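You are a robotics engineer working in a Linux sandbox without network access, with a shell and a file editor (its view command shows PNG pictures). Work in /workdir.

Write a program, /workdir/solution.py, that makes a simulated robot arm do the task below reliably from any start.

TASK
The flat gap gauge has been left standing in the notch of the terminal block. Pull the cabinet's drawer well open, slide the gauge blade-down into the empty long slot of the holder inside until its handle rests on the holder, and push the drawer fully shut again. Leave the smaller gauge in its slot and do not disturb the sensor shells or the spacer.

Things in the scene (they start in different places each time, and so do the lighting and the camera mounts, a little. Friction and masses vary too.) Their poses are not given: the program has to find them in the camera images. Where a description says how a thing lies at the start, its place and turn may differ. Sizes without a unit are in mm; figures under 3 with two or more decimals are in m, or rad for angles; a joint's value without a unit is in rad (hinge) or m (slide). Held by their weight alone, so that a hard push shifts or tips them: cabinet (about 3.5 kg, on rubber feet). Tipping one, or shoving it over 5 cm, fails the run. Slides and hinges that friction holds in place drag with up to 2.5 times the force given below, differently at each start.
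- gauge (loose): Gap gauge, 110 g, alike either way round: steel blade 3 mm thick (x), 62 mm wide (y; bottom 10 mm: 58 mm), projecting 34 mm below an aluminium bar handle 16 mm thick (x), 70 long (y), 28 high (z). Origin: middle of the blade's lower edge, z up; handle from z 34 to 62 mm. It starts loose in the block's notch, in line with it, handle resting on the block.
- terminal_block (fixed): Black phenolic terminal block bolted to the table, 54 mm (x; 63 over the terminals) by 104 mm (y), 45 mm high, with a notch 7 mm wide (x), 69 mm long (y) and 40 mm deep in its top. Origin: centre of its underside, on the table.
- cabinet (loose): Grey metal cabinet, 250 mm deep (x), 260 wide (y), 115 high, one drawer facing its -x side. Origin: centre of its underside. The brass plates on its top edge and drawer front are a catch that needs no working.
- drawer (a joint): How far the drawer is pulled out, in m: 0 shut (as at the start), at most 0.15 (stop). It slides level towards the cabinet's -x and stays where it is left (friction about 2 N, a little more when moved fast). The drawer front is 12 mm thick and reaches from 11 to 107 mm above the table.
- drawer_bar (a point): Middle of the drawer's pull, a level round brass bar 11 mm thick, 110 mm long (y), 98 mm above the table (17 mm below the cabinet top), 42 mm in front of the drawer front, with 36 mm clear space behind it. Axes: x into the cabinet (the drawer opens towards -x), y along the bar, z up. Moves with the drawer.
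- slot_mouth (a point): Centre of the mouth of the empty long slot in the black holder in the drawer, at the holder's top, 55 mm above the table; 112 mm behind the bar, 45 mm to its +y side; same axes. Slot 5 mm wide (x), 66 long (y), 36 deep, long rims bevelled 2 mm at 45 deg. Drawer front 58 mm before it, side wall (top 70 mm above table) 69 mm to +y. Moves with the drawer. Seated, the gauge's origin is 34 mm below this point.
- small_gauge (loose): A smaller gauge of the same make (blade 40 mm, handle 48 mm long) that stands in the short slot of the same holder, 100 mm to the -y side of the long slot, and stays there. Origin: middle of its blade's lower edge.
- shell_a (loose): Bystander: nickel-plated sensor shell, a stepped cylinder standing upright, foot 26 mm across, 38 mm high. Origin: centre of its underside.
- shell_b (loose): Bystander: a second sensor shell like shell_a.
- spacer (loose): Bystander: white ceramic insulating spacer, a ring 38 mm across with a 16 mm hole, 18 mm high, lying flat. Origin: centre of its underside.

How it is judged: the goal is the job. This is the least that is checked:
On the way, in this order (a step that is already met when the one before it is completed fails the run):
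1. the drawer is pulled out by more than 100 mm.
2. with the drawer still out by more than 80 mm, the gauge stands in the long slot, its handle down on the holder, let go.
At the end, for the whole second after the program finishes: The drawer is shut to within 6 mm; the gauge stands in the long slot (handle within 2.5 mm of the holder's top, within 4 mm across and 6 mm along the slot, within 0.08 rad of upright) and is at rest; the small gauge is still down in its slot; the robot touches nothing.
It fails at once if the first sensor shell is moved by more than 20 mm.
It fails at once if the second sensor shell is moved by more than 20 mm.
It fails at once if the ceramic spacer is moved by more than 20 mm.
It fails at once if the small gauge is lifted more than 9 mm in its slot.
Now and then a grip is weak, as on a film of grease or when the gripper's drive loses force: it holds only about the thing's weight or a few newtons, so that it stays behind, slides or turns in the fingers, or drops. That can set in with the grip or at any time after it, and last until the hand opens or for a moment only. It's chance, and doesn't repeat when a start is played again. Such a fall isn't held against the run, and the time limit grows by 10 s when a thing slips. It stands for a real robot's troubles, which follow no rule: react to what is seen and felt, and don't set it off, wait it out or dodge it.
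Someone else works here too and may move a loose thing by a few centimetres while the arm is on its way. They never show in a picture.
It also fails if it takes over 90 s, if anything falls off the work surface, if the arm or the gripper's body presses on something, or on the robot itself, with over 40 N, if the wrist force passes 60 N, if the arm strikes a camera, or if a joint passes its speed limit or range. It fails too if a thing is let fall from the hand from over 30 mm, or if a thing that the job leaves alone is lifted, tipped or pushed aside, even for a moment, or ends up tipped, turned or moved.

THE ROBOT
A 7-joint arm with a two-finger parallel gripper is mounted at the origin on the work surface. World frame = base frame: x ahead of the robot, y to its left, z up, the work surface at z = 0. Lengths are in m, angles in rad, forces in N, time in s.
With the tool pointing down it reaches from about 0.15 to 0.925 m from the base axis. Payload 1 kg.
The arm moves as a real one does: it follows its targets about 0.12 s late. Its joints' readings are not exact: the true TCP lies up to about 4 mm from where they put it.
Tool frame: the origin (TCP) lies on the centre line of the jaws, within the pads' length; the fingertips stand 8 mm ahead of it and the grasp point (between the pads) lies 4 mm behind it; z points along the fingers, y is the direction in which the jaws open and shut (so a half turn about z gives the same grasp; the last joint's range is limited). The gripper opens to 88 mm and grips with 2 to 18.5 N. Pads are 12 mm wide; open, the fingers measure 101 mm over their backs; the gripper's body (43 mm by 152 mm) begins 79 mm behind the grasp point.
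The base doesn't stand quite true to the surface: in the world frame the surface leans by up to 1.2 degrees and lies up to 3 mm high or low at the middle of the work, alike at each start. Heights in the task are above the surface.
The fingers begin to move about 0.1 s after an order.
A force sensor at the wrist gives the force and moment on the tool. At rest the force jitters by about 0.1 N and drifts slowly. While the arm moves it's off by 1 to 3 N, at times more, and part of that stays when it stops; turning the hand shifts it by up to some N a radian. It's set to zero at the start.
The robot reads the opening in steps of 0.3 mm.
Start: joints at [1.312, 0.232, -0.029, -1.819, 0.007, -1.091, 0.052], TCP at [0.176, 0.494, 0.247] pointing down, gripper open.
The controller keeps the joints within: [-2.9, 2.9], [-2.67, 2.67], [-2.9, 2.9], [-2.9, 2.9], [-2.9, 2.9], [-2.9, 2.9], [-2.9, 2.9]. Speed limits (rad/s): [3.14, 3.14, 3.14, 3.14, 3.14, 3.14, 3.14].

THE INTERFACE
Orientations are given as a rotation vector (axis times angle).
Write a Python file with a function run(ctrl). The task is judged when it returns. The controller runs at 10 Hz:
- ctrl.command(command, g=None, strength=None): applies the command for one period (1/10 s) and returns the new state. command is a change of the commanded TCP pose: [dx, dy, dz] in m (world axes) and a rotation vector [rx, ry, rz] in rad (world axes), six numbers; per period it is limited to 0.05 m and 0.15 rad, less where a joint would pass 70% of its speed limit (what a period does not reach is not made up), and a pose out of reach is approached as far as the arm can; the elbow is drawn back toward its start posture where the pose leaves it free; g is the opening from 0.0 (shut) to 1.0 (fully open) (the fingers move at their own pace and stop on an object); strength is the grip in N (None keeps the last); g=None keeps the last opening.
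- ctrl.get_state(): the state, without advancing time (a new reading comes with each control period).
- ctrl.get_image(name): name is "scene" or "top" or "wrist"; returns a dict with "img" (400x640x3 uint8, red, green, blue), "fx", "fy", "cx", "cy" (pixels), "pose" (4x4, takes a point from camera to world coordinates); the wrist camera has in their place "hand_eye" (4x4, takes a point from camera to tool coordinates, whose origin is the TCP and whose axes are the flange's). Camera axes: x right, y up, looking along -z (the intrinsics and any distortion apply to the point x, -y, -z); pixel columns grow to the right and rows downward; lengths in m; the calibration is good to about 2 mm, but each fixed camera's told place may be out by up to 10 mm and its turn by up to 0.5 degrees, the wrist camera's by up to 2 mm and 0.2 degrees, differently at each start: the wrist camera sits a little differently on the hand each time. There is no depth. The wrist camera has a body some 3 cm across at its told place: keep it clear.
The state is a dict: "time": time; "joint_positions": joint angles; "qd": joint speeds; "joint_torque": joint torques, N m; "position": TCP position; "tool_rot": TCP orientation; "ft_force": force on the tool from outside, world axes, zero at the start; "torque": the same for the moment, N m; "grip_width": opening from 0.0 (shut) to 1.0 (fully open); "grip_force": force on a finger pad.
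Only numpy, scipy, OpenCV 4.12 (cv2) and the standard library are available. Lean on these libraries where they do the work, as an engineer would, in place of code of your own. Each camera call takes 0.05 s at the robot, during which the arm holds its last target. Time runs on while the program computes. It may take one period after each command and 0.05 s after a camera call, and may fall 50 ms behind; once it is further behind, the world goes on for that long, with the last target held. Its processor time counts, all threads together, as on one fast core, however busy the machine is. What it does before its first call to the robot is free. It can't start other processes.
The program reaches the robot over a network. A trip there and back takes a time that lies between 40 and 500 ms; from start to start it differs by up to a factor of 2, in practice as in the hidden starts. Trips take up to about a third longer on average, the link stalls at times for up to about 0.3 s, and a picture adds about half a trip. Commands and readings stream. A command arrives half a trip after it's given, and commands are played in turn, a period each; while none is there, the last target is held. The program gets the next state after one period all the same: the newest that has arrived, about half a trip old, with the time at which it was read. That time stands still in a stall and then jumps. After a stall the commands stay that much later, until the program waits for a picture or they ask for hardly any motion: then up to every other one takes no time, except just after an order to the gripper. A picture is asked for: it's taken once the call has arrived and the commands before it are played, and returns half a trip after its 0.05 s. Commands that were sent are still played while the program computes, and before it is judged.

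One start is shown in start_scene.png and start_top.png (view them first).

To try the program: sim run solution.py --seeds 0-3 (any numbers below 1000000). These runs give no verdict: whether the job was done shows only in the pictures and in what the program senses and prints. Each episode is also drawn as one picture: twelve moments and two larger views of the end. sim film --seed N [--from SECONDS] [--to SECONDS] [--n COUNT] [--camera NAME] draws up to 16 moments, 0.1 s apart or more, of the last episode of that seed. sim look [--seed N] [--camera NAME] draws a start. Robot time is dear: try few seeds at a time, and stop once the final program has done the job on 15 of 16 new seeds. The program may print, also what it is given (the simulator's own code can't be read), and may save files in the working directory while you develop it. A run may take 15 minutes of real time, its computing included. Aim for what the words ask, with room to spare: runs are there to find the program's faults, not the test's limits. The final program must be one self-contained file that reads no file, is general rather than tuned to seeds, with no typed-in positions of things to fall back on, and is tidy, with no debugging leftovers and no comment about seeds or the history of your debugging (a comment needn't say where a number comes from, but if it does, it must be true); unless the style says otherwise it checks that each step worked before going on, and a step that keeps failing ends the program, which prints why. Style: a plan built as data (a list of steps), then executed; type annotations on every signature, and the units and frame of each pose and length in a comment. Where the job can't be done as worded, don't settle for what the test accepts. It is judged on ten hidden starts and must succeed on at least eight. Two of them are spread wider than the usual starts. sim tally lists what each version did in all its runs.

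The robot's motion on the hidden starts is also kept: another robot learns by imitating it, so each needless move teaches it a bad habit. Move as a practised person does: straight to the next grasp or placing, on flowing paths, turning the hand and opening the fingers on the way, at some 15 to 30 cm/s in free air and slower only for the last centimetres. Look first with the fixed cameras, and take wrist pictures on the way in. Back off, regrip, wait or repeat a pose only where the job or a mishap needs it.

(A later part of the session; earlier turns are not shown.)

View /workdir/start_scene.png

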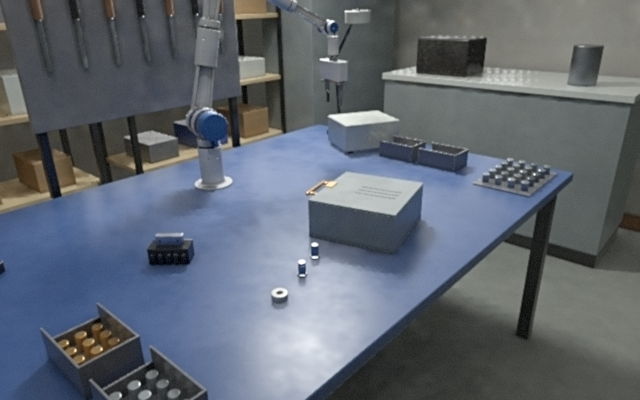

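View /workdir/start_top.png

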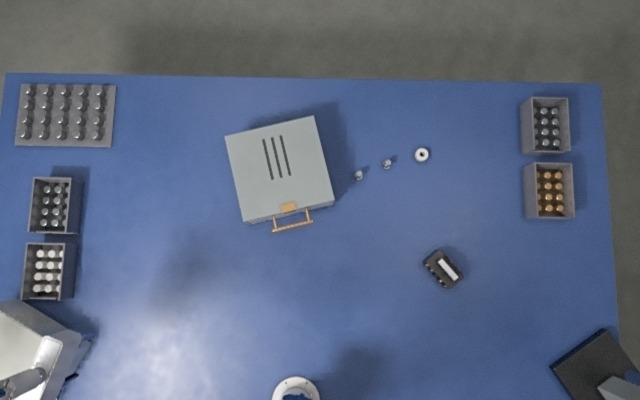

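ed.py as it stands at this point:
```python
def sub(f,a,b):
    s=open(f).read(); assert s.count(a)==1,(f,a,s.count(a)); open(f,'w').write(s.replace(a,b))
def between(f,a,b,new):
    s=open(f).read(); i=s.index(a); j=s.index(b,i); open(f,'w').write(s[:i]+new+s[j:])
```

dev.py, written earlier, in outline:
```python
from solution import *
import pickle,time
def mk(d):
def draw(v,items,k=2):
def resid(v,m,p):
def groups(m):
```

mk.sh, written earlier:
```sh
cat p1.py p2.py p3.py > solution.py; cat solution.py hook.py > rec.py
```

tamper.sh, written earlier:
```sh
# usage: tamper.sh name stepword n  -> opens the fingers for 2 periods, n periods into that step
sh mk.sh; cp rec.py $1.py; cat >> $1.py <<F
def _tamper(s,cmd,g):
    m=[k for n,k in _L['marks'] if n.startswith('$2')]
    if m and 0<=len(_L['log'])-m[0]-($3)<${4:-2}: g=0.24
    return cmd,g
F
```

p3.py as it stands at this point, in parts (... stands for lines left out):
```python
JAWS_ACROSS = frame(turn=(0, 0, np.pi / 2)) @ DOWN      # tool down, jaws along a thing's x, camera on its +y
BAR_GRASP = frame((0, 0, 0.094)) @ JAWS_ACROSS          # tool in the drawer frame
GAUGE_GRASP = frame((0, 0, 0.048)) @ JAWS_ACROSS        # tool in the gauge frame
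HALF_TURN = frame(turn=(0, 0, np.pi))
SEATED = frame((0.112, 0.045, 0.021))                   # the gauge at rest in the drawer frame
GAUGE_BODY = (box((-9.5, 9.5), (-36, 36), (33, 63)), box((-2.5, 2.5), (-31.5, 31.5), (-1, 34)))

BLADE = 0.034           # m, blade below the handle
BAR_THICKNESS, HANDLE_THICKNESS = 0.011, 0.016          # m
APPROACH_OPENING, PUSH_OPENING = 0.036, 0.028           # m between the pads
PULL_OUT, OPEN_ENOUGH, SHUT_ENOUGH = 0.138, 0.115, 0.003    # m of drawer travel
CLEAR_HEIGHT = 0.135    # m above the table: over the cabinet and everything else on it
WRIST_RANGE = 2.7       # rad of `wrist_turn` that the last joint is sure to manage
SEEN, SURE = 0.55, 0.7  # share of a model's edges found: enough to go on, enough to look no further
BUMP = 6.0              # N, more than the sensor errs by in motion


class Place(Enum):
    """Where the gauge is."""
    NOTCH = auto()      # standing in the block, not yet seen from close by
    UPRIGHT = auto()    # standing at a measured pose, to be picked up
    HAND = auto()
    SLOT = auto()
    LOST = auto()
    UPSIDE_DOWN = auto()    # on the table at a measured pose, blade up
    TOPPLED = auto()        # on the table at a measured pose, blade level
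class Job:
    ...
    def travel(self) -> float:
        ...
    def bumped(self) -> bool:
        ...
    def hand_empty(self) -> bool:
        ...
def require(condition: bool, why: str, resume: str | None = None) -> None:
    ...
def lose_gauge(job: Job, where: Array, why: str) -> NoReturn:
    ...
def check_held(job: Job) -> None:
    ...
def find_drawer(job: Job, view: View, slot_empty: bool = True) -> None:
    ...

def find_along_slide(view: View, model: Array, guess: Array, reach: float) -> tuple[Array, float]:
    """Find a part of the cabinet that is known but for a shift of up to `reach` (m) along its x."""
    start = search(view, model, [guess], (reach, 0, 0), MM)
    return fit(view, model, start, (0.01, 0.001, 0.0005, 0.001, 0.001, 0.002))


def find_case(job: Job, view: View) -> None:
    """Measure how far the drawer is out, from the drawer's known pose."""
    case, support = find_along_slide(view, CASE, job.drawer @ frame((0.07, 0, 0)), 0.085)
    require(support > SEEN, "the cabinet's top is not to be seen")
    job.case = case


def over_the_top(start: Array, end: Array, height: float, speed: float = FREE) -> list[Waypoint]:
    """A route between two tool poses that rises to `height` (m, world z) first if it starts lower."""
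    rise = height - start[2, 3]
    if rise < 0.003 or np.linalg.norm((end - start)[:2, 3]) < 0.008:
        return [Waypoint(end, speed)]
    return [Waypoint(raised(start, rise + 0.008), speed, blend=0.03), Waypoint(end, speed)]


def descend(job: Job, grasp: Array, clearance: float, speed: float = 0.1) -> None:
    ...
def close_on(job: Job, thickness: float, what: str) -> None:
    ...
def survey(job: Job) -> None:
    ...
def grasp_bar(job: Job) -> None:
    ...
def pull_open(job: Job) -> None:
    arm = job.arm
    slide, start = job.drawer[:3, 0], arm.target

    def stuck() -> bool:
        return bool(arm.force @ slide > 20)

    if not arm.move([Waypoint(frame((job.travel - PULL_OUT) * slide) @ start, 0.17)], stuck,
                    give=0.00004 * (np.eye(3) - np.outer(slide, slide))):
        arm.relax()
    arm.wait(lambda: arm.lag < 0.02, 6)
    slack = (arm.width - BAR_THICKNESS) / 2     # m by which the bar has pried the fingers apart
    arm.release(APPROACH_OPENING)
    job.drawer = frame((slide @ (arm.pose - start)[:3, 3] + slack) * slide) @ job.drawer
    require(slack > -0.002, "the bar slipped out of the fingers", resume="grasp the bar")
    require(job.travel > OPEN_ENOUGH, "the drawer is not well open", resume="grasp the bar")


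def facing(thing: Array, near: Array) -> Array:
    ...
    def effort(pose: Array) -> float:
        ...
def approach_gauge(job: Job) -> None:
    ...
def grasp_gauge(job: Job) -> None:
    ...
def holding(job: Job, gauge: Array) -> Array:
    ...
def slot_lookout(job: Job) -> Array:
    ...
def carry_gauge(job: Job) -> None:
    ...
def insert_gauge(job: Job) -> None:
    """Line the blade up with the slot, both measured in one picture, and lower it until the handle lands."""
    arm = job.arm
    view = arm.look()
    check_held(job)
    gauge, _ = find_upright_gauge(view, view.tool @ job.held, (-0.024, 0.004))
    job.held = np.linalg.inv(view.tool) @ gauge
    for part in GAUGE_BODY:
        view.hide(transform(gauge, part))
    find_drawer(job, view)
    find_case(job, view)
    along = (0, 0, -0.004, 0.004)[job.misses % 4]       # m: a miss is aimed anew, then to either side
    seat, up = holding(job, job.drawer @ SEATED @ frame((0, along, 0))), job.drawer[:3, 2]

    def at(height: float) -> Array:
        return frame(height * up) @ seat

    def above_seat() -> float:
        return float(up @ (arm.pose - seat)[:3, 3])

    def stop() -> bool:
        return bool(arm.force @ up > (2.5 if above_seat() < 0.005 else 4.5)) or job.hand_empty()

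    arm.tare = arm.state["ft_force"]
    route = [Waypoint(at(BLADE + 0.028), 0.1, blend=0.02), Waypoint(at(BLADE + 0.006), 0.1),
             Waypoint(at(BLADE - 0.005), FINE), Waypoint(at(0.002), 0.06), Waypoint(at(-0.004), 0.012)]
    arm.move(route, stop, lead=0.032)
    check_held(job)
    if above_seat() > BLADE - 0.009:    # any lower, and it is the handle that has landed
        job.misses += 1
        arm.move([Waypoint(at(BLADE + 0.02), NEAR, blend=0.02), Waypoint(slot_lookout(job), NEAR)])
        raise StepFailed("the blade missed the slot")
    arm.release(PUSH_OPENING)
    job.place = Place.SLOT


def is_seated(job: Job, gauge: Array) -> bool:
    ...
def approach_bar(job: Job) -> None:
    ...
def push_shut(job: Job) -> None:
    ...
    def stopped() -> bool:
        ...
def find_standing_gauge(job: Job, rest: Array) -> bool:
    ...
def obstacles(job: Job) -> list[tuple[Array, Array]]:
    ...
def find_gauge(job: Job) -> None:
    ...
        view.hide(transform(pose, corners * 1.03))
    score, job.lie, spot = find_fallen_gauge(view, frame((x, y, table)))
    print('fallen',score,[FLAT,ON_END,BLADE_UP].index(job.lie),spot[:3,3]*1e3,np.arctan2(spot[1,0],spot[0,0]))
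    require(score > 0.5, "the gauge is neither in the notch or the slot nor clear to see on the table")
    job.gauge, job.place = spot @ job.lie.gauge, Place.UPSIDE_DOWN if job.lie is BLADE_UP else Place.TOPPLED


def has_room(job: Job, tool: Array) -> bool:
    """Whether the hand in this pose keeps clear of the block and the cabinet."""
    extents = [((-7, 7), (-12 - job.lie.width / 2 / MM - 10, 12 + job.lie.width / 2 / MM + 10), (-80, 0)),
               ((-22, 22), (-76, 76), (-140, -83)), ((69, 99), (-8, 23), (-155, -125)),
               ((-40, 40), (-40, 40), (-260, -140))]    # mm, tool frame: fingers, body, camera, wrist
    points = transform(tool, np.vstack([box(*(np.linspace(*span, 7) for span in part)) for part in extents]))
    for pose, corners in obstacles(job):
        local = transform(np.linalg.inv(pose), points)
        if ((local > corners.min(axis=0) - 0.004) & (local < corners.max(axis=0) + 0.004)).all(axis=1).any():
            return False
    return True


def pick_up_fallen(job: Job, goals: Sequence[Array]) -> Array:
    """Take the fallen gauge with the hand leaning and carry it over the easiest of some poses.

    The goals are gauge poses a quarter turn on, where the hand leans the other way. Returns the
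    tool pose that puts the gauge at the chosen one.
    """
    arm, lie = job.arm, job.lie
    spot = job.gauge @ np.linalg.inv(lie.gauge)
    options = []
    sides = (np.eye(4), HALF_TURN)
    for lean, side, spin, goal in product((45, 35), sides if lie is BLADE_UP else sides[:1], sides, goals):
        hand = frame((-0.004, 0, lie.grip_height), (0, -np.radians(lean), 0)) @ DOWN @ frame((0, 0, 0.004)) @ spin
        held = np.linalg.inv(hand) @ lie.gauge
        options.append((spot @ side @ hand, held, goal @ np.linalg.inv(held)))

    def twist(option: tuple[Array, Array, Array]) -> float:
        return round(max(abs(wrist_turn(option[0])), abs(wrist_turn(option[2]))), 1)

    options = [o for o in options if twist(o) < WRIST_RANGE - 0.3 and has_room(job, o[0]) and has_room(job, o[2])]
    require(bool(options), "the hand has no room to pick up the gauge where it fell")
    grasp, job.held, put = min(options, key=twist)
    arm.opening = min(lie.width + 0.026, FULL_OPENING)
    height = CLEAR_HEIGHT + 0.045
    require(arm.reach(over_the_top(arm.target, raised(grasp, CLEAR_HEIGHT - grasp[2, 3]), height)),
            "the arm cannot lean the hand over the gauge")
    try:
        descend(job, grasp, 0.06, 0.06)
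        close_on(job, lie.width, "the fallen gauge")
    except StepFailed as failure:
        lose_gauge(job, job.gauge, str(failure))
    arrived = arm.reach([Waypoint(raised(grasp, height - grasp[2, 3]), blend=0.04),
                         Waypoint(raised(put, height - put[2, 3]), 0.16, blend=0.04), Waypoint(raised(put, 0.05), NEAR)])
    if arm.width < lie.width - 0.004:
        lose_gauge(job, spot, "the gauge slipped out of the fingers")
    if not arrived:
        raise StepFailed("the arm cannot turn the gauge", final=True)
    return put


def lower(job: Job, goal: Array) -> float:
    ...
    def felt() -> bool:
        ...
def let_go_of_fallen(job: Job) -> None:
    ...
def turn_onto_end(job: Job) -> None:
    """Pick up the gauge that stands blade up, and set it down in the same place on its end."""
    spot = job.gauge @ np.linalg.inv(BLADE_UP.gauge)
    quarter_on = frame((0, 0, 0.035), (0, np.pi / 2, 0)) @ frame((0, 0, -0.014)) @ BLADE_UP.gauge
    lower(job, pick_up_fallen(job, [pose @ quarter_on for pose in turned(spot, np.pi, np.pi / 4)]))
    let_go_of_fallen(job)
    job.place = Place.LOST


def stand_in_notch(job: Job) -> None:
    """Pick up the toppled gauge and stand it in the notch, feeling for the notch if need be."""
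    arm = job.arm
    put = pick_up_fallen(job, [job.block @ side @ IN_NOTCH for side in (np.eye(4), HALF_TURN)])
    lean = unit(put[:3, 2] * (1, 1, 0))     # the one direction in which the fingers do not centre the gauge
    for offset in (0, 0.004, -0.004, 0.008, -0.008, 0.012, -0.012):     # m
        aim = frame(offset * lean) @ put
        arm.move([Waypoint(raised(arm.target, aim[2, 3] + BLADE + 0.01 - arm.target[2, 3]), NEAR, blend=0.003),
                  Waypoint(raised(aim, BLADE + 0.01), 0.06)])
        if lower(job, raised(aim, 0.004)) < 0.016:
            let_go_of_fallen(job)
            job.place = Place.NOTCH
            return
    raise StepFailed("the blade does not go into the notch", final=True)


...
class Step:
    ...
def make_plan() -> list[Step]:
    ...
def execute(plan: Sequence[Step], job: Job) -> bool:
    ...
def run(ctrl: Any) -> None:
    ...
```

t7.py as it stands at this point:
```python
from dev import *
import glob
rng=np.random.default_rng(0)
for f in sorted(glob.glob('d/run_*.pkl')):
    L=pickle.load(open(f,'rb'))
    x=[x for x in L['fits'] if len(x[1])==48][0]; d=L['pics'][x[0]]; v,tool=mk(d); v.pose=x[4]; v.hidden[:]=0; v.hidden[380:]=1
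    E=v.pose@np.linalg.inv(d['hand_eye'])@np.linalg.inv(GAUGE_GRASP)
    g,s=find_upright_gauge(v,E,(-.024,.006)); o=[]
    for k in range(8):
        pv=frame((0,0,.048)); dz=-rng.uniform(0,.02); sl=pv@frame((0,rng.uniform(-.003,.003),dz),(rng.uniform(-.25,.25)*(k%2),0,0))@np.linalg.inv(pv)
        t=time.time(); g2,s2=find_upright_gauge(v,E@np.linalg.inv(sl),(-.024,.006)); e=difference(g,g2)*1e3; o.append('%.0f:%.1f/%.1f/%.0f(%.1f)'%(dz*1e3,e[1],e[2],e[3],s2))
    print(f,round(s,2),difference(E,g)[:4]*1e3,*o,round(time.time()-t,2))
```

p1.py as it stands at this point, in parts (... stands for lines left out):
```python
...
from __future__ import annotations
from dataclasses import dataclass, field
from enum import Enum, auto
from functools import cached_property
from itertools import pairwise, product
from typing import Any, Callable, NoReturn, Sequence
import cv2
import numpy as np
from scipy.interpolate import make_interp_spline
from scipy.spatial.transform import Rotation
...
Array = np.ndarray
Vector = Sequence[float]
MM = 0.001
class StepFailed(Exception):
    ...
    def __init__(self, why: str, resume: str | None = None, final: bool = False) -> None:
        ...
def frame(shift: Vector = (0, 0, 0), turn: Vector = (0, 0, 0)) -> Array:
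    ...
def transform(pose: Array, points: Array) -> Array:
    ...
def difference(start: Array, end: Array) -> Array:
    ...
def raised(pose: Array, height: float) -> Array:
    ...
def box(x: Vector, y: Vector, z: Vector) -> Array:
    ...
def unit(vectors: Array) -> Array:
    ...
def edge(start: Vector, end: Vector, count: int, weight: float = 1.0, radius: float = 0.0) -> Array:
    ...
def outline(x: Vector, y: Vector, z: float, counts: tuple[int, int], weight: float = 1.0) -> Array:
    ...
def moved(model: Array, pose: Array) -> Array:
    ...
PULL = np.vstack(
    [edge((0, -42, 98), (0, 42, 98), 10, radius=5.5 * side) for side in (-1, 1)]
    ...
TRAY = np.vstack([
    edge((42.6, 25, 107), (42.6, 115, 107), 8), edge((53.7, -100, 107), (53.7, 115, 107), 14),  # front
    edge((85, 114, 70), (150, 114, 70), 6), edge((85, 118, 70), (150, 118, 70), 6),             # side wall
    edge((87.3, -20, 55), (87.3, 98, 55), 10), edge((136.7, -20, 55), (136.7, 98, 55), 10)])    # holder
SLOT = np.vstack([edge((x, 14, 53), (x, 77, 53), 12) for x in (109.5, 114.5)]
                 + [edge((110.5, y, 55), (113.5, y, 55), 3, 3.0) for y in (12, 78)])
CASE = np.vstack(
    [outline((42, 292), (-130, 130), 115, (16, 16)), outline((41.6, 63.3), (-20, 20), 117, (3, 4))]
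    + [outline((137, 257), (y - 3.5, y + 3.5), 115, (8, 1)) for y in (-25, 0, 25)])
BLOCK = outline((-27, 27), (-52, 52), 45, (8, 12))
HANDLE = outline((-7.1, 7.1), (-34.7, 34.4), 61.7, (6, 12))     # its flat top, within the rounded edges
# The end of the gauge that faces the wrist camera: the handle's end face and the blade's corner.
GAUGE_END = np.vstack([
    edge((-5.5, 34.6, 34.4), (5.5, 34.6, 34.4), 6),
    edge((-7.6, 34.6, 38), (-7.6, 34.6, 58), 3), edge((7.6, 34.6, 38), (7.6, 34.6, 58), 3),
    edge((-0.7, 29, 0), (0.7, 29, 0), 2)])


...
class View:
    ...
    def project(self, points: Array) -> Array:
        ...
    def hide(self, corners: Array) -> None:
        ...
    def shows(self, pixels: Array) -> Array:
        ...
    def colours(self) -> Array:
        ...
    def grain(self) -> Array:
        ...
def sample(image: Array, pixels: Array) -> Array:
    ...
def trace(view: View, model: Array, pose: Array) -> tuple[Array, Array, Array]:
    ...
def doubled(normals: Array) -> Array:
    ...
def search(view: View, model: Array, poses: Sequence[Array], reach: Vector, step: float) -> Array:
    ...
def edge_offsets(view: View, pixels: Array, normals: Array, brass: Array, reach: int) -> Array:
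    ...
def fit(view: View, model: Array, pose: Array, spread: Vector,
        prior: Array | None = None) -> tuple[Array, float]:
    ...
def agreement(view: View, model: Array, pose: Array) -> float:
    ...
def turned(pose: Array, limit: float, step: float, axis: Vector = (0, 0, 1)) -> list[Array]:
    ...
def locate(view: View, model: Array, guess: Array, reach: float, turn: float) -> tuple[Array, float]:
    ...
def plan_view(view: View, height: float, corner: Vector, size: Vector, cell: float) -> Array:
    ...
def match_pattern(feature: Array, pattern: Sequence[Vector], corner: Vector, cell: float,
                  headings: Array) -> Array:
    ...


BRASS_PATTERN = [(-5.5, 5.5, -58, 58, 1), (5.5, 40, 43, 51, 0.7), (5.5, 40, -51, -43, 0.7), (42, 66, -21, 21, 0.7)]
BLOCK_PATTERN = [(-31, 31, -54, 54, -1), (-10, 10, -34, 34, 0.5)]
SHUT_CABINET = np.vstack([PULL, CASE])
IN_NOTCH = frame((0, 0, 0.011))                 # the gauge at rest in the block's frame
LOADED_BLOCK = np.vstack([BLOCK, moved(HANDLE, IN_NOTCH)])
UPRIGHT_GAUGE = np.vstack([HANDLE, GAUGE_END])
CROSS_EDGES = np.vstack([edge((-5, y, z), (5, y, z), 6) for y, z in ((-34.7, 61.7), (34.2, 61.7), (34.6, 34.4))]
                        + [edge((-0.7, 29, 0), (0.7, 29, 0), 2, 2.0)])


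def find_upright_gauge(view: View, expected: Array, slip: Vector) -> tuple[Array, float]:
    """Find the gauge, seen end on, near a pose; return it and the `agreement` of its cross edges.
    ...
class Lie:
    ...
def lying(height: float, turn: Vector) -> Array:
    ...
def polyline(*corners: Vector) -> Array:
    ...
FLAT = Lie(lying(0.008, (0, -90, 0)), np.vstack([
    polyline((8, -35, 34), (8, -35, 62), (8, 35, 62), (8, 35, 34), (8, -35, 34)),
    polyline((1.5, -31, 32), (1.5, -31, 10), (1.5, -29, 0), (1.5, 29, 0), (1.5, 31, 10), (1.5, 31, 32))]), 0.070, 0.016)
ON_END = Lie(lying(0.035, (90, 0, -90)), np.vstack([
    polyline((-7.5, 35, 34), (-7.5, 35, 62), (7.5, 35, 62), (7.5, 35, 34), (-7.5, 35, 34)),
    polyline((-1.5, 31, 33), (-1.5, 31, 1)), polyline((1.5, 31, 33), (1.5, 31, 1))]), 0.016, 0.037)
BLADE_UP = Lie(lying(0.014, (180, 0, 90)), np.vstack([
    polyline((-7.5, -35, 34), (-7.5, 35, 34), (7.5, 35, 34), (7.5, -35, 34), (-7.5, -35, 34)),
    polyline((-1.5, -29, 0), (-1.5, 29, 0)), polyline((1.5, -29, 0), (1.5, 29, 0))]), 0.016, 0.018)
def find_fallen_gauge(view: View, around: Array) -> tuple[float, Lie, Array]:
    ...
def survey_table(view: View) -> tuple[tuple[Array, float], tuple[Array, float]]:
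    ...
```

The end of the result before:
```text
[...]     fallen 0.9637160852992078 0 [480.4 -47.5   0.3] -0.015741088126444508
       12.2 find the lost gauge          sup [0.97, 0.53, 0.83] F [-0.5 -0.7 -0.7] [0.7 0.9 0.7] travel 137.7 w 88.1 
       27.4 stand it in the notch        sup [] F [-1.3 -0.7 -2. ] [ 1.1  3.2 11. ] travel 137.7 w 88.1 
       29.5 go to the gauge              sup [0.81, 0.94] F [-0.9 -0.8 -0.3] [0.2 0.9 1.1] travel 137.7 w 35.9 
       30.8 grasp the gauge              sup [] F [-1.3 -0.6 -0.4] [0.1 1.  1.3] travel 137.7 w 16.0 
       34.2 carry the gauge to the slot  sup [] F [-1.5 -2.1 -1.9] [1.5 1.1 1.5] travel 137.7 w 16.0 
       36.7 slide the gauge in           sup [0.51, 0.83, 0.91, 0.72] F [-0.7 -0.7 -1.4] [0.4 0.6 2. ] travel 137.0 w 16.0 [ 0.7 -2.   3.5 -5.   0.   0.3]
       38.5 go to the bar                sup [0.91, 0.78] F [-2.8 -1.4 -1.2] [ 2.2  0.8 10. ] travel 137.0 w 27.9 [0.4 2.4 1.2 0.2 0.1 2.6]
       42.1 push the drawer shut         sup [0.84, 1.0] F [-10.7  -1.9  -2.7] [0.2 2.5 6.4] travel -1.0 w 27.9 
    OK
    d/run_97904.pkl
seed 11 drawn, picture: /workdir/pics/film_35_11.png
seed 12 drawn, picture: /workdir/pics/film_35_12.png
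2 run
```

```bash
cd /workdir; python3 - <<'E'
from ed import *
between('p3.py','def has_room','    points = transform(tool','''def has_room(job: Job, tool: Array, width: float) -> bool:
    """Whether the hand in this pose, open around `width` (m), keeps clear of the block and the cabinet."""
    backs = width / 2 / MM + 22
    extents = [((-7, 7), (-backs, backs), (-80, 0)), ((-22, 22), (-76, 76), (-140, -83)),  # mm, tool frame: fingers,
               ((69, 99), (-8, 23), (-155, -125)), ((-40, 40), (-40, 40), (-260, -140))]   # body, camera, wrist
''')
between('p3.py','def pick_up_fallen','    arm.opening = min(lie','''def quarter_turns(job: Job, lie: Lie, gauge: Array, goals: Sequence[Array]) -> list[tuple[Array, Array]]:
    """Ways to take a fallen gauge to one of some poses a quarter turn on, the easiest first.

    The hand leans one way to pick it up and the other way to put it down; each way is these two tool poses.
    """
    spot, sides, ways = gauge @ np.linalg.inv(lie.gauge), (np.eye(4), HALF_TURN), []
    for lean, side, spin, goal in product((45, 35), sides if lie is BLADE_UP else sides[:1], sides, goals):
        hand = frame((-0.004, 0, lie.grip_height), (0, -np.radians(lean), 0)) @ DOWN @ frame((0, 0, 0.004)) @ spin
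        way = spot @ side @ hand, goal @ np.linalg.inv(lie.gauge) @ hand
        twist = max(abs(wrist_turn(tool)) for tool in way)
        if twist < WRIST_RANGE - 0.3 and all(has_room(job, tool, lie.width) for tool in way):
            ways.append((round(twist, 1), way))
    return [way for _, way in sorted(ways, key=lambda entry: entry[0])]


def notch_poses(job: Job) -> list[Array]:
    """The gauge at rest in the notch, either way round."""
    return [job.block @ IN_NOTCH, job.block @ HALF_TURN @ IN_NOTCH]


def pick_up_fallen(job: Job, goals: Sequence[Array]) -> Array:
    """Pick up the fallen gauge, turn it and hold it over one of the goals; return the tool pose there."""
    arm, lie = job.arm, job.lie
    ways = quarter_turns(job, lie, job.gauge, goals)
    if not ways:
        raise StepFailed("the hand has no room to pick up the gauge where it fell", final=True)
    grasp, put = ways[0]
''')
sub('p3.py','lose_gauge(job, spot, "the gauge slipped','lose_gauge(job, arm.target, "the gauge slipped')
between('p3.py','    quarter_on =','    let_go_of_fallen(job)\n    job.place = Place.LOST','''    ends = [pose @ ON_END.gauge for pose in turned(spot, np.pi, np.pi / 6)]
    goals = [end @ HALF_TURN for end in ends if quarter_turns(job, ON_END, end, notch_poses(job))]
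    lower(job, pick_up_fallen(job, goals))
''')
sub('p3.py','[job.block @ side @ IN_NOTCH for side in (np.eye(4), HALF_TURN)])','notch_poses(job))')
E
sh mk.sh; cat > t8.py <<'E'
from dev import *
import glob,os
ims=[];im2=[];rs=[];r2=[]
for f in sorted(glob.glob('d/run_*.pkl'),key=os.path.getmtime)[-14:]:
    L=pickle.load(open(f,'rb'))
    xs=[x for x in L['fits'] if len(x[1])==len(UPRIGHT_GAUGE)][-2:]
    hs=[x for x in L['fits'] if len(x[1])==len(HANDLE)]
    if len(xs)<2 or len(hs)<2: continue
    x=xs[0]; d=L['pics'][x[0]]; v,tool=mk(d); v.pose=x[4]; v.hidden[:]=0; E=v.pose@np.linalg.inv(d['hand_eye'])@np.linalg.inv(GAUGE_GRASP)
    print(f,[(difference(E,x[2])[:4]*1e3,round(agreement(v,CROSS_EDGES,x[2]),2)) for x in xs], hs[-1][3],hs[-2][3])
    ims.append(draw(v,[(x[1],x[2])],4)[600:1600,1080:1320].copy()); cv2.putText(ims[-1],f[6:-4],(5,25),0,.8,(0,255,255),2)
    x=hs[-1]; v,tool=mk(L['pics'][x[0]]); v.pose=x[4]; v.hidden[:]=0; c=v.project(transform(x[2],np.array([0,0,.055])))*4
    im2.append(cv2.getRectSubPix(draw(v,[(x[1],x[2])],4).copy(),(240,600),tuple(map(float,c)))); rs.append(resid(v,x[1],x[2]))
    x=hs[-2]; v,tool=mk(L['pics'][x[0]]); v.pose=x[4]; r2.append(resid(v,x[1],x[2]))
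report(HANDLE,rs);report(HANDLE,r2)
cv2.imwrite('d/a.png',np.vstack([np.hstack(ims[-9:]),np.hstack(im2[-9:])]))
E
python3 t8.py
```

View /workdir/d/a.png

```text
d/run_14401.pkl [(array([ 0.11, -1.77, -0.43, 11.03]), 0.8), (array([ 0.14, -0.88,  0.13, 22.51]), 0.8)] 0.8333333333333334 1.0
d/run_25079.pkl [(array([ 0.77, -2.35, -1.71,  0.57]), 0.74), (array([ 0.59, -3.25, -3.28, -1.  ]), 0.77)] 0.9166666666666666 0.8888888888888888
d/run_11416.pkl [(array([ 0.44, -1.49, -1.67,  8.92]), 0.78), (array([ 0.46, -0.97, -1.63, 21.88]), 0.79)] 0.6666666666666666 1.0
d/run_79925.pkl [(array([-0.77, -1.11,  1.47, -0.11]), 0.62), (array([ -0.81,  -1.53,   1.61, -14.99]), 0.69)] 1.0 1.0
d/run_32577.pkl [(array([ 0.34, -1.88, -0.59,  7.94]), 0.78), (array([ 0.31, -1.78, -0.77, 13.95]), 0.78)] 0.7777777777777778 0.7777777777777778
d/run_98486.pkl [(array([ 1.31, -2.74, -0.41,  6.37]), 0.7), (array([ 1.36, -2.57, -0.36,  9.53]), 0.72)] 0.9722222222222222 1.0
d/run_53138.pkl [(array([ 0.16, -1.83,  0.3 ,  7.53]), 0.8), (array([ 0.18, -1.19,  0.58, 20.59]), 0.79)] 0.8333333333333334 1.0
d/run_14160.pkl [(array([ 1.46, -2.33, -0.87, -0.76]), 0.81), (array([ 1.45, -2.5 , -1.06, -2.08]), 0.8)] 0.8611111111111112 0.7777777777777778
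d/run_54089.pkl [(array([ 2.05, -0.43,  0.03, -3.48]), 0.68), (array([ 1.99, -0.47, -0.86, 26.15]), 0.71)] 1.0 1.0
d/run_84673.pkl [(array([-0.33,  1.12,  3.62,  2.92]), 0.84), (array([-0.3 ,  2.58,  4.85, 23.99]), 0.86)] 0.6666666666666666 0.8055555555555556
d/run_97904.pkl [(array([ 0.69, -2.04,  3.46, -4.98]), 0.6), (array([  0.2 ,  -8.31,  -0.4 , -69.45]), 0.68)] 0.7777777777777778 0.9444444444444444
d/run_21285.pkl [(array([ 0.95, -2.03, -0.93, -0.99]), 0.76), (array([ 0.89, -1.45, -0.96, 19.6 ]), 0.75)] 0.6388888888888888 0.8333333333333334
(-0.0, -34.7, 61.7, 0.0, 'x')              [ 1.04  0.05 -0.02  0.64  0.16  0.81  0.25  0.15  0.2   0.11  0.15  0.09]
(-0.0, 34.4, 61.7, 0.0, 'x')               [-0.22 -0.14 -0.04 -0.32 -0.14 -0.17 -0.28 -0.2  -0.22 -0.06 -0.29 -0.13]
(-7.1, -0.0, 61.7, 0.0, 'y')               [-0.2  -0.41 -0.07 -0.13 -1.1   0.08 -0.16 -0.68  0.08 -0.18 -1.09 -0.08]
(7.1, -0.0, 61.7, 0.0, 'y')                [0.35 0.23 1.5  0.22 0.37 0.02 0.84 0.18 0.02 1.37 0.21 1.23]
(-0.0, -34.7, 61.7, 0.0, 'x')              [ 0.17  0.36  0.53  0.03  0.5   0.35  0.18  0.11  0.09 -0.99 -0.25  0.37]
(-0.0, 34.4, 61.7, 0.0, 'x')               [-0.51 -0.15 -0.21 -0.07 -0.39 -0.24 -0.16 -0.08 -0.16  0.62  0.36 -0.27]
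(-7.1, -0.0, 61.7, 0.0, 'y')               [-0.24 -0.64 -0.38 -0.06 -0.16  0.15  0.14 -0.14 -0.4  -0.23  0.07 -0.7 ]
(7.1, -0.0, 61.7, 0.0, 'y')                [ 0.28  0.3   0.65  0.09  1.04 -0.05 -0.12  1.27  0.64  0.46 -0.05  0.58]
```

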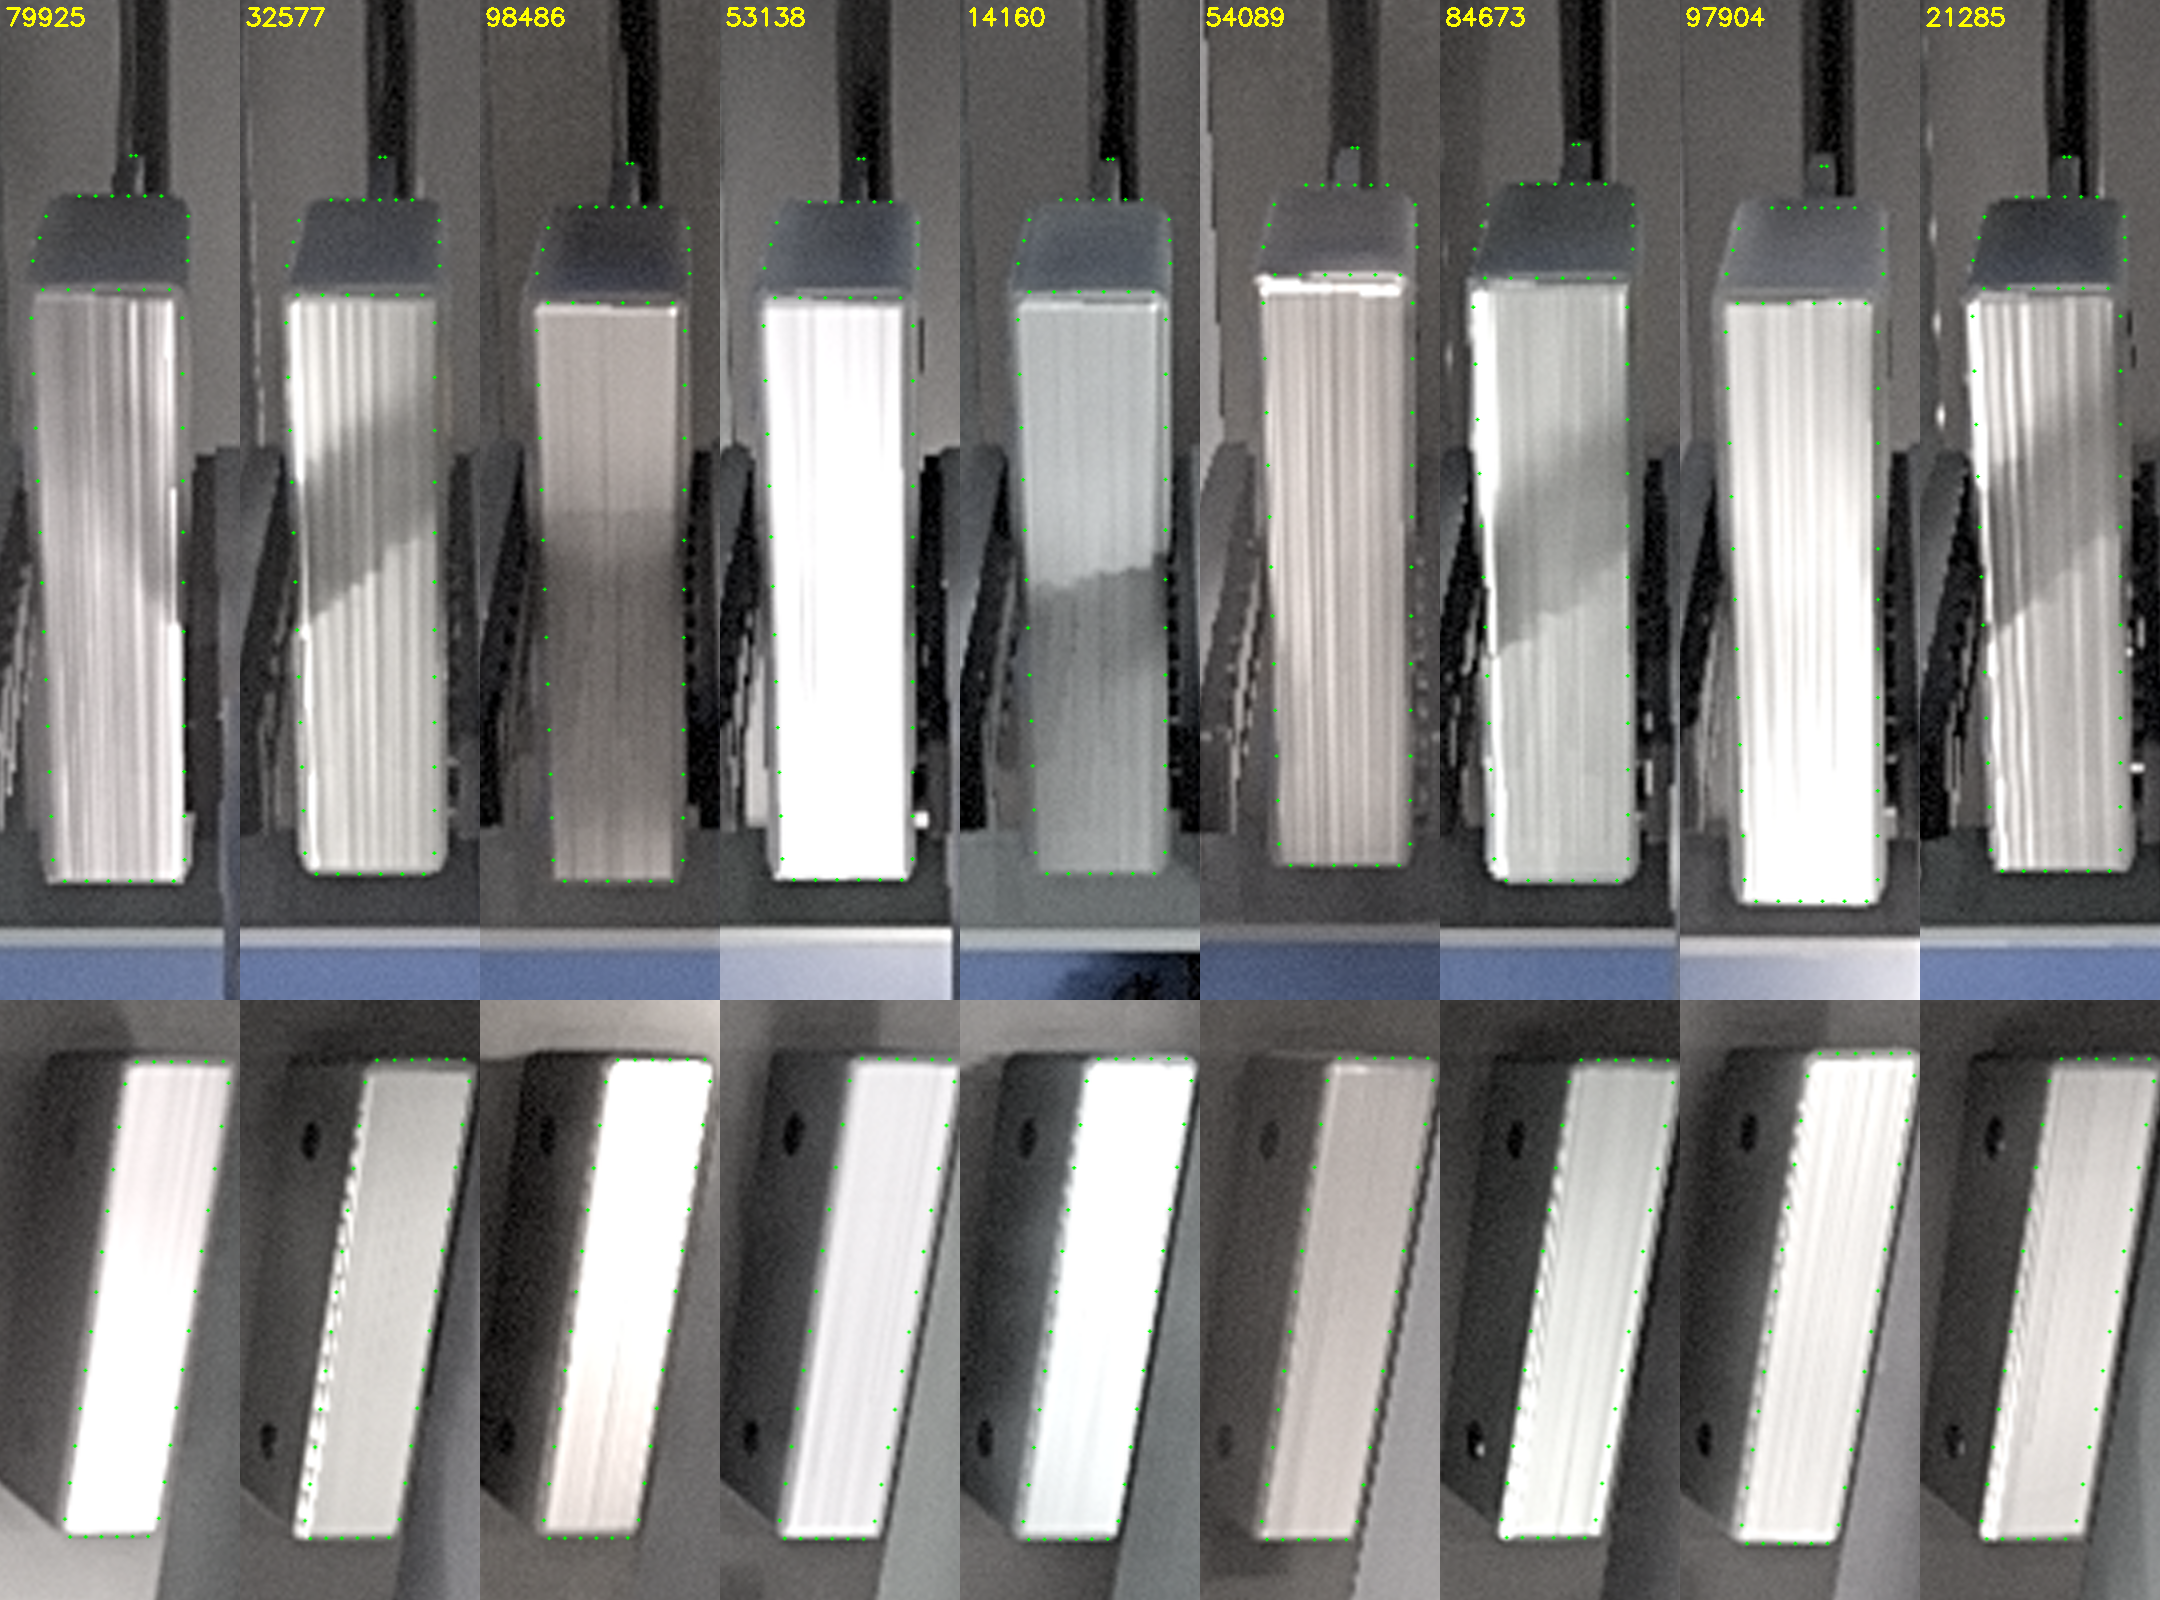

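```bash
cd /workdir; python3 - <<'E'
from ed import *
between('p1.py','HANDLE = outline','# The end of the gauge','''HANDLE = outline((-7.6, 7.6), (-34.7, 34.4), 61.7, (6, 12))         # its top, as it looks from afar
HANDLE_FLAT = outline((-7.1, 7.1), (-34.7, 34.4), 61.7, (6, 12))    # close up, its rounded edges show dark
''')
sub('p1.py','np.vstack([HANDLE, GAUGE_END])','np.vstack([HANDLE_FLAT, GAUGE_END])')
between('p3.py','def find_case','def over_the_top','''def measure_travel(job: Job, view: View) -> None:
    """Measure the case's place along the slide from the drawer's known pose, if enough of it shows."""
    case, support = find_along_slide(view, CASE, job.case, 0.04)
    if support > SEEN:
        job.case = case


''')
sub('p3.py','    find_case(job, view)\n','''    measure_travel(job, view)
    require(job.travel > OPEN_ENOUGH - 0.01, "the drawer is no longer well open")
''')
sub('p3.py','SEEN, SURE = 0.55, 0.7 ','SEEN, SURE = 0.5, 0.7  ')
sub('p3.py','0.138, 0.115, 0.003','0.138, 0.115, 0.002')
E
sh tamper.sh drop carry 8; sim run drop.py --seeds 10 | cut -c1-190 | grep -v -e survey -e 'grasp the bar  ' -e pull
cp rec.py shift.py; cat >> shift.py <<'E'
_gg=grasp_gauge; _sv=survey; _n=[0]
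def grasp_gauge(job):
    if not _n[0]: job.gauge=job.gauge@frame((0,0,.048+.011),(0.2 if job.block[0,3]>.5 else -0.18,0,0))@frame((0,0,-.048))
    _n[0]+=1; _gg(job)
def survey(job):
    _sv(job); job.drawer=job.case=job.drawer@frame((.03,-.035,0),(0,0,.12))
E
sim run shift.py --seeds 23-24 | cut -c1-190
sh tamper.sh over slide 3 3; sim run over.py --seeds 25 | cut -c1-190 | grep -v -e survey -e 'grasp the bar  ' -e pull
```

```text
seed 10: ran (64.53 s, 2.19 s of it while the program computed)
  peaks (forces smoothed over 0.04 s; joint_speed as a share of its limit): {'wrist_N': 8.73, 'joint_speed': 0.68}
  printed:
        8.2 go to the gauge              sup [0.99, 1.0] F [-0.7 -1.2 -1. ] [3.8 0.5 6.1] travel 131.8 w 35.9 
        9.5 grasp the gauge              sup [] F [-0.8 -1.2 -0.7] [1.5 0.5 0.8] travel 131.8 w 16.0 
       10.9 carry the gauge to the slot  sup [] F [-1.2 -1.8 -2.6] [1.5 0.9 1.9] travel 131.8 w 4.0 
    10.9 s, carry the gauge to the slot: the gauge slipped out of the fingers
    fallen 0.8617188094137995 2 [531.1 -89.5  -3.9] -2.2450425680369914
       12.5 find the lost gauge          sup [0.45, 0.87, 0.98] F [-0.7 -0.6 -1.9] [0.8 0.6 0.5] travel 131.8 w 88.1 
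       28.2 turn it onto its end         sup [] F [-1.5 -1.2 -2.5] [1.6 0.8 7.1] travel 131.8 w 35.9 
    fallen 0.8998576570669858 1 [530.1 -90.6  -3.5] -2.2404654685402474
       32.5 find it again                sup [0.45, 0.9, 0.5] F [-0.8 -0.9 -1.1] [1.8 0.7 0.8] travel 131.8 w 88.1 
       51.0 stand it in the notch        sup [] F [-1.  -1.5 -2.1] [1.7 1.  1.2] travel 131.8 w 35.9 
       52.0 go to the gauge              sup [0.85, 1.0] F [-0.4 -0.4 -0.1] [0.  0.  0.5] travel 131.8 w 35.9 
       53.2 grasp the gauge              sup [] F [-0.3 -0.8 -0.7] [1.3 0.3 0.9] travel 131.8 w 16.0 
       55.9 carry the gauge to the slot  sup [] F [-1.  -1.8 -2.5] [1.4 1.  0.9] travel 131.8 w 16.0 
       58.1 slide the gauge in           sup [0.83, 0.83, 0.94, 0.9] F [-1.8 -1.1 -1.6] [0.9 0.2 9.9] travel 135.3 w 16.0 [-0.1  1.4  1.2 -3.2  0.   1.4]
       59.6 go to the bar                sup [1.0, 1.0] F [-0.6 -1.3 -1.1] [0.1 0.1 0.5] travel 135.3 w 27.9 [ 0.4 -0.2 -1.1  0.8  0.1 -2.4]
       63.2 push the drawer shut         sup [0.96, 1.0] F [-8.  -0.6 -1.9] [0.8 3.4 3.4] travel -0.9 w 27.9 
    OK
    d/run_9114.pkl
seed 10 drawn, picture: /workdir/pics/film_36_10.png
1 run
seed 23: ran (40.18 s, 0.43 s of it while the program computed)
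  peaks (forces smoothed over 0.04 s; joint_speed as a share of its limit): {'wrist_N': 19.47, 'joint_speed': 0.25}
  printed:
        0.2 survey the table             sup [0.91, 0.95] F [0. 0. 0.] [0. 0. 0.] travel -0.0 w 88.1 
        4.0 grasp the bar                sup [0.85] F [-3.8 -1.4 -1.1] [0.8 0.8 5.5] travel -0.0 w 10.3 
        5.4 pull the drawer open         sup [] F [-3.8 -1.9 -3.9] [5.9 2.9 5.8] travel 137.3 w 10.3 
        8.9 go to the gauge              sup [0.97, 1.0] F [-1.6 -0.9 -1.1] [1.1 1.8 1.1] travel 137.3 w 35.9 
       10.2 grasp the gauge              sup [] F [-0.5 -0.3 -0.9] [0.8 0.8 1.6] travel 137.3 w 15.6 
       13.7 carry the gauge to the slot  sup [] F [-1.4 -1.7 -2.7] [1.3 1.7 2.1] travel 137.3 w 15.6 
       15.8 slide the gauge in           sup [0.65, 0.85, 0.91, 0.84] F [-1.6 -0.1 -2.2] [0.6 4.8 9.9] travel 134.6 w 15.6 [ 1.8  9.   3.6 97.7  0.1  0. ]
    15.8 s, slide the gauge in: the blade missed the slot
       17.9 slide the gauge in           sup [0.78, 0.71, 0.87, 0.77] F [-1.3  0.  -2.2] [ 1.9  5.5 10.8] travel 135.4 w 15.6 [  1.7   9.    2.3 106.3   0.1  -0.1]
    17.9 s, slide the gauge in: the blade missed the slot
       19.8 slide the gauge in           sup [0.78, 0.83, 0.88, 0.81] F [-1.5 -0.6 -1.8] [ 1.4  6.3 11.6] travel 134.4 w 15.6 [  1.7   9.6   3.2 109.2   0.1  -0.9]
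    19.8 s, slide the gauge in: the blade missed the slot
       22.1 slide the gauge in           sup [0.61, 0.67, 0.85, 0.79] F [-1.6 -8.1 -1.7] [ 0.2  0.9 16.1] travel 135.5 w 15.6 [  1.6  -4.8  -6.7 -94.4   0.3  -0.6]
    22.1 s, slide the gauge in: the blade missed the slot
       23.8 slide the gauge in           sup [0.49, 0.64, 0.91, 0.78] F [ -2.6 -12.3  -1.4] [ 0.7  0.8 14.9] travel 134.5 w 16.0 [   0.9   -7.   -12.8 -144.6    0.3   -0.5]
       25.3 go to the bar                sup [0.92, 0.25] F [-0.3 -0.7 -1.3] [1.  1.1 1.3] travel 134.5 w 27.9 [ 0. -0.  0. -0.  0. -0.]
    25.3 s, go to the bar: the gauge is not down in its slot
       26.5 find the lost gauge          sup [0.48, 0.66, 0.72] F [-1.3 -0.7 -1.5] [0.2 1.4 0.6] travel 134.5 w 35.9 
       27.9 grasp the gauge              sup [] F [-0.6  0.  -0.1] [0.6 0.9 0.9] travel 134.5 w 16.0 
       28.9 carry the gauge to the slot  sup [] F [-0.5 -0.6 -2.2] [0.3 0.5 0.4] travel 134.5 w 16.0 
       31.0 slide the gauge in           sup [0.49, 0.57, 0.9, 0.72] F [-4.8 -6.3 -2.2] [ 0.3  1.  12.5] travel 135.4 w 16.0 [-0.  -0.7 -1.3  6.   0.   0.6]
       32.5 go to the bar                sup [0.91, 0.39] F [-0.9 -0.6 -1. ] [0.6 1.3 0.7] travel 135.4 w 27.9 [ 0.  0.  0.  0. -0.  0.]
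    32.5 s, go to the bar: the gauge is not down in its slot
       33.7 find the lost gauge          sup [0.58, 0.54, 0.58] F [-1.2 -0.9 -1.2] [0.7 0.7 0.7] travel 135.4 w 35.9 
       35.2 grasp the gauge              sup [] F [-0.9 -0.6 -0.5] [0.3 0.7 1.1] travel 135.4 w 15.6 
       36.5 carry the gauge to the slot  sup [] F [-0.6 -0.5 -2.6] [0.5 0.3 0.4] travel 135.4 w 15.6 
       38.6 slide the gauge in           sup [0.53, 0.86, 0.87, 0.82] F [-2.3 -0.1 -1.6] [ 1.8  7.7 11.6] travel 134.2 w 16.0 [  1.7  12.8   6.1 241.1   0.    0.1]
    38.6 s, slide the gauge in: the blade missed the slot
    Giving up on 'slide the gauge in' after 5 failure(s): the blade missed the slot
    FAILED
    d/run_68646.pkl
seed 24: ran (18.88 s, 0.12 s of it while the program computed)
  peaks (forces smoothed over 0.04 s; joint_speed as a share of its limit): {'wrist_N': 17.8, 'joint_speed': 0.3}
  printed:
        0.1 survey the table             sup [0.87, 0.91] F [0. 0. 0.] [0. 0. 0.] travel 0.0 w 88.1 
        4.2 grasp the bar                sup [0.92] F [-1.3 -1.3 -1.2] [0.9 1.1 2. ] travel 0.0 w 10.3 
        5.5 pull the drawer open         sup [] F [-0.3 -2.7 -4.7] [6.1 1.1 2.9] travel 134.6 w 10.3 
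        7.3 go to the gauge              sup [0.96, 1.0] F [-1.1 -0.7 -1.3] [1.7 0.7 0.7] travel 134.6 w 35.9 
        8.6 grasp the gauge              sup [] F [-0.6 -0.5 -0.5] [0.4 1.  4.2] travel 134.6 w 15.6 
       10.4 carry the gauge to the slot  sup [] F [-1.3 -0.6 -2.3] [1.6 1.5 3.5] travel 134.6 w 15.6 
       12.9 slide the gauge in           sup [0.65, 0.85, 0.91, 1.0] F [-4.3 -1.7 -1.5] [0.3 0.2 8. ] travel 135.0 w 15.6 [ -1.2   9.6 -11.6 212.9  -0.2  -0. ]
       14.3 go to the bar                sup [0.93, 1.0] F [-0.8 -0.9 -1.2] [0.7 0.2 1.1] travel 135.0 w 27.9 [ 0.1  0.5  2.   0.4 -0.1 -4.9]
       17.6 push the drawer shut         sup [0.84, 0.89] F [-13.1  -0.7  -0.9] [ 0.6  2.7 12.1] travel -1.0 w 27.9 
    OK
    d/run_94584.pkl
seed 23 drawn, picture: /workdir/pics/film_38_23.png
seed 24 drawn, picture: /workdir/pics/film_38_24.png
2 run
seed 25: ran (25.08 s, 0.33 s of it while the program computed)
  peaks (forces smoothed over 0.04 s; joint_speed as a share of its limit): {'wrist_N': 22.81, 'joint_speed': 0.27}
  printed:
        8.6 go to the gauge              sup [0.96, 1.0] F [-1.1 -0.8 -1.6] [1.5 1.3 1.1] travel 136.1 w 35.9 
        9.9 grasp the gauge              sup [] F [-0.4 -0.2 -0.5] [0.8 0.4 2.1] travel 136.1 w 16.0 
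       12.8 carry the gauge to the slot  sup [] F [-0.7 -1.2 -1.9] [1.6 0.9 2.6] travel 136.1 w 16.0 
       14.7 slide the gauge in           sup [0.83, 0.91, 0.94, 0.77] F [-3.3 -0.7 -1.3] [ 1.2  5.9 10.9] travel 134.6 w 14.6 [-0.2 -0.2  0.2  5.5 -0.   1.7]
    14.7 s, slide the gauge in: the blade missed the slot
       17.4 slide the gauge in           sup [0.56, 0.8, 0.91, 0.73] F [-4.8 -0.8 -1.4] [ 0.7 12.   9.4] travel 135.0 w 14.6 [ -0.5   8.9  -0.9 336.2   0.3   1.9]
    17.4 s, slide the gauge in: the blade missed the slot
       19.8 slide the gauge in           sup [0.43, 0.69, 0.92, 0.82] F [-1.5 -0.4 -1.3] [ 1.9 10.7 16. ] travel 135.4 w 15.0 [ -0.7  31.7   1.6 661.4   0.8   2. ]
    19.8 s, slide the gauge in: the blade missed the slot
       21.8 slide the gauge in           sup [0.58, 0.78, 0.88, 0.85] F [-1.7 -0.4 -1.9] [ 3.9  1.7 22.3] travel 135.6 w 15.0 [ -0.4  18.2  -3.3 492.2   0.6   2. ]
    21.8 s, slide the gauge in: the blade missed the slot
       23.6 slide the gauge in           sup [0.71, 0.78, 0.89, 0.98] F [-0.7 -0.7 -1.3] [ 3.3  2.5 12.6] travel 135.5 w 15.0 [ -0.4   6.6  -5.6 348.5   0.6   1.8]
    23.6 s, slide the gauge in: the blade missed the slot
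    Giving up on 'slide the gauge in' after 5 failure(s): the blade missed the slot
    FAILED
    d/run_93485.pkl
seed 25 drawn, picture: /workdir/pics/film_39_25.png
1 run
```

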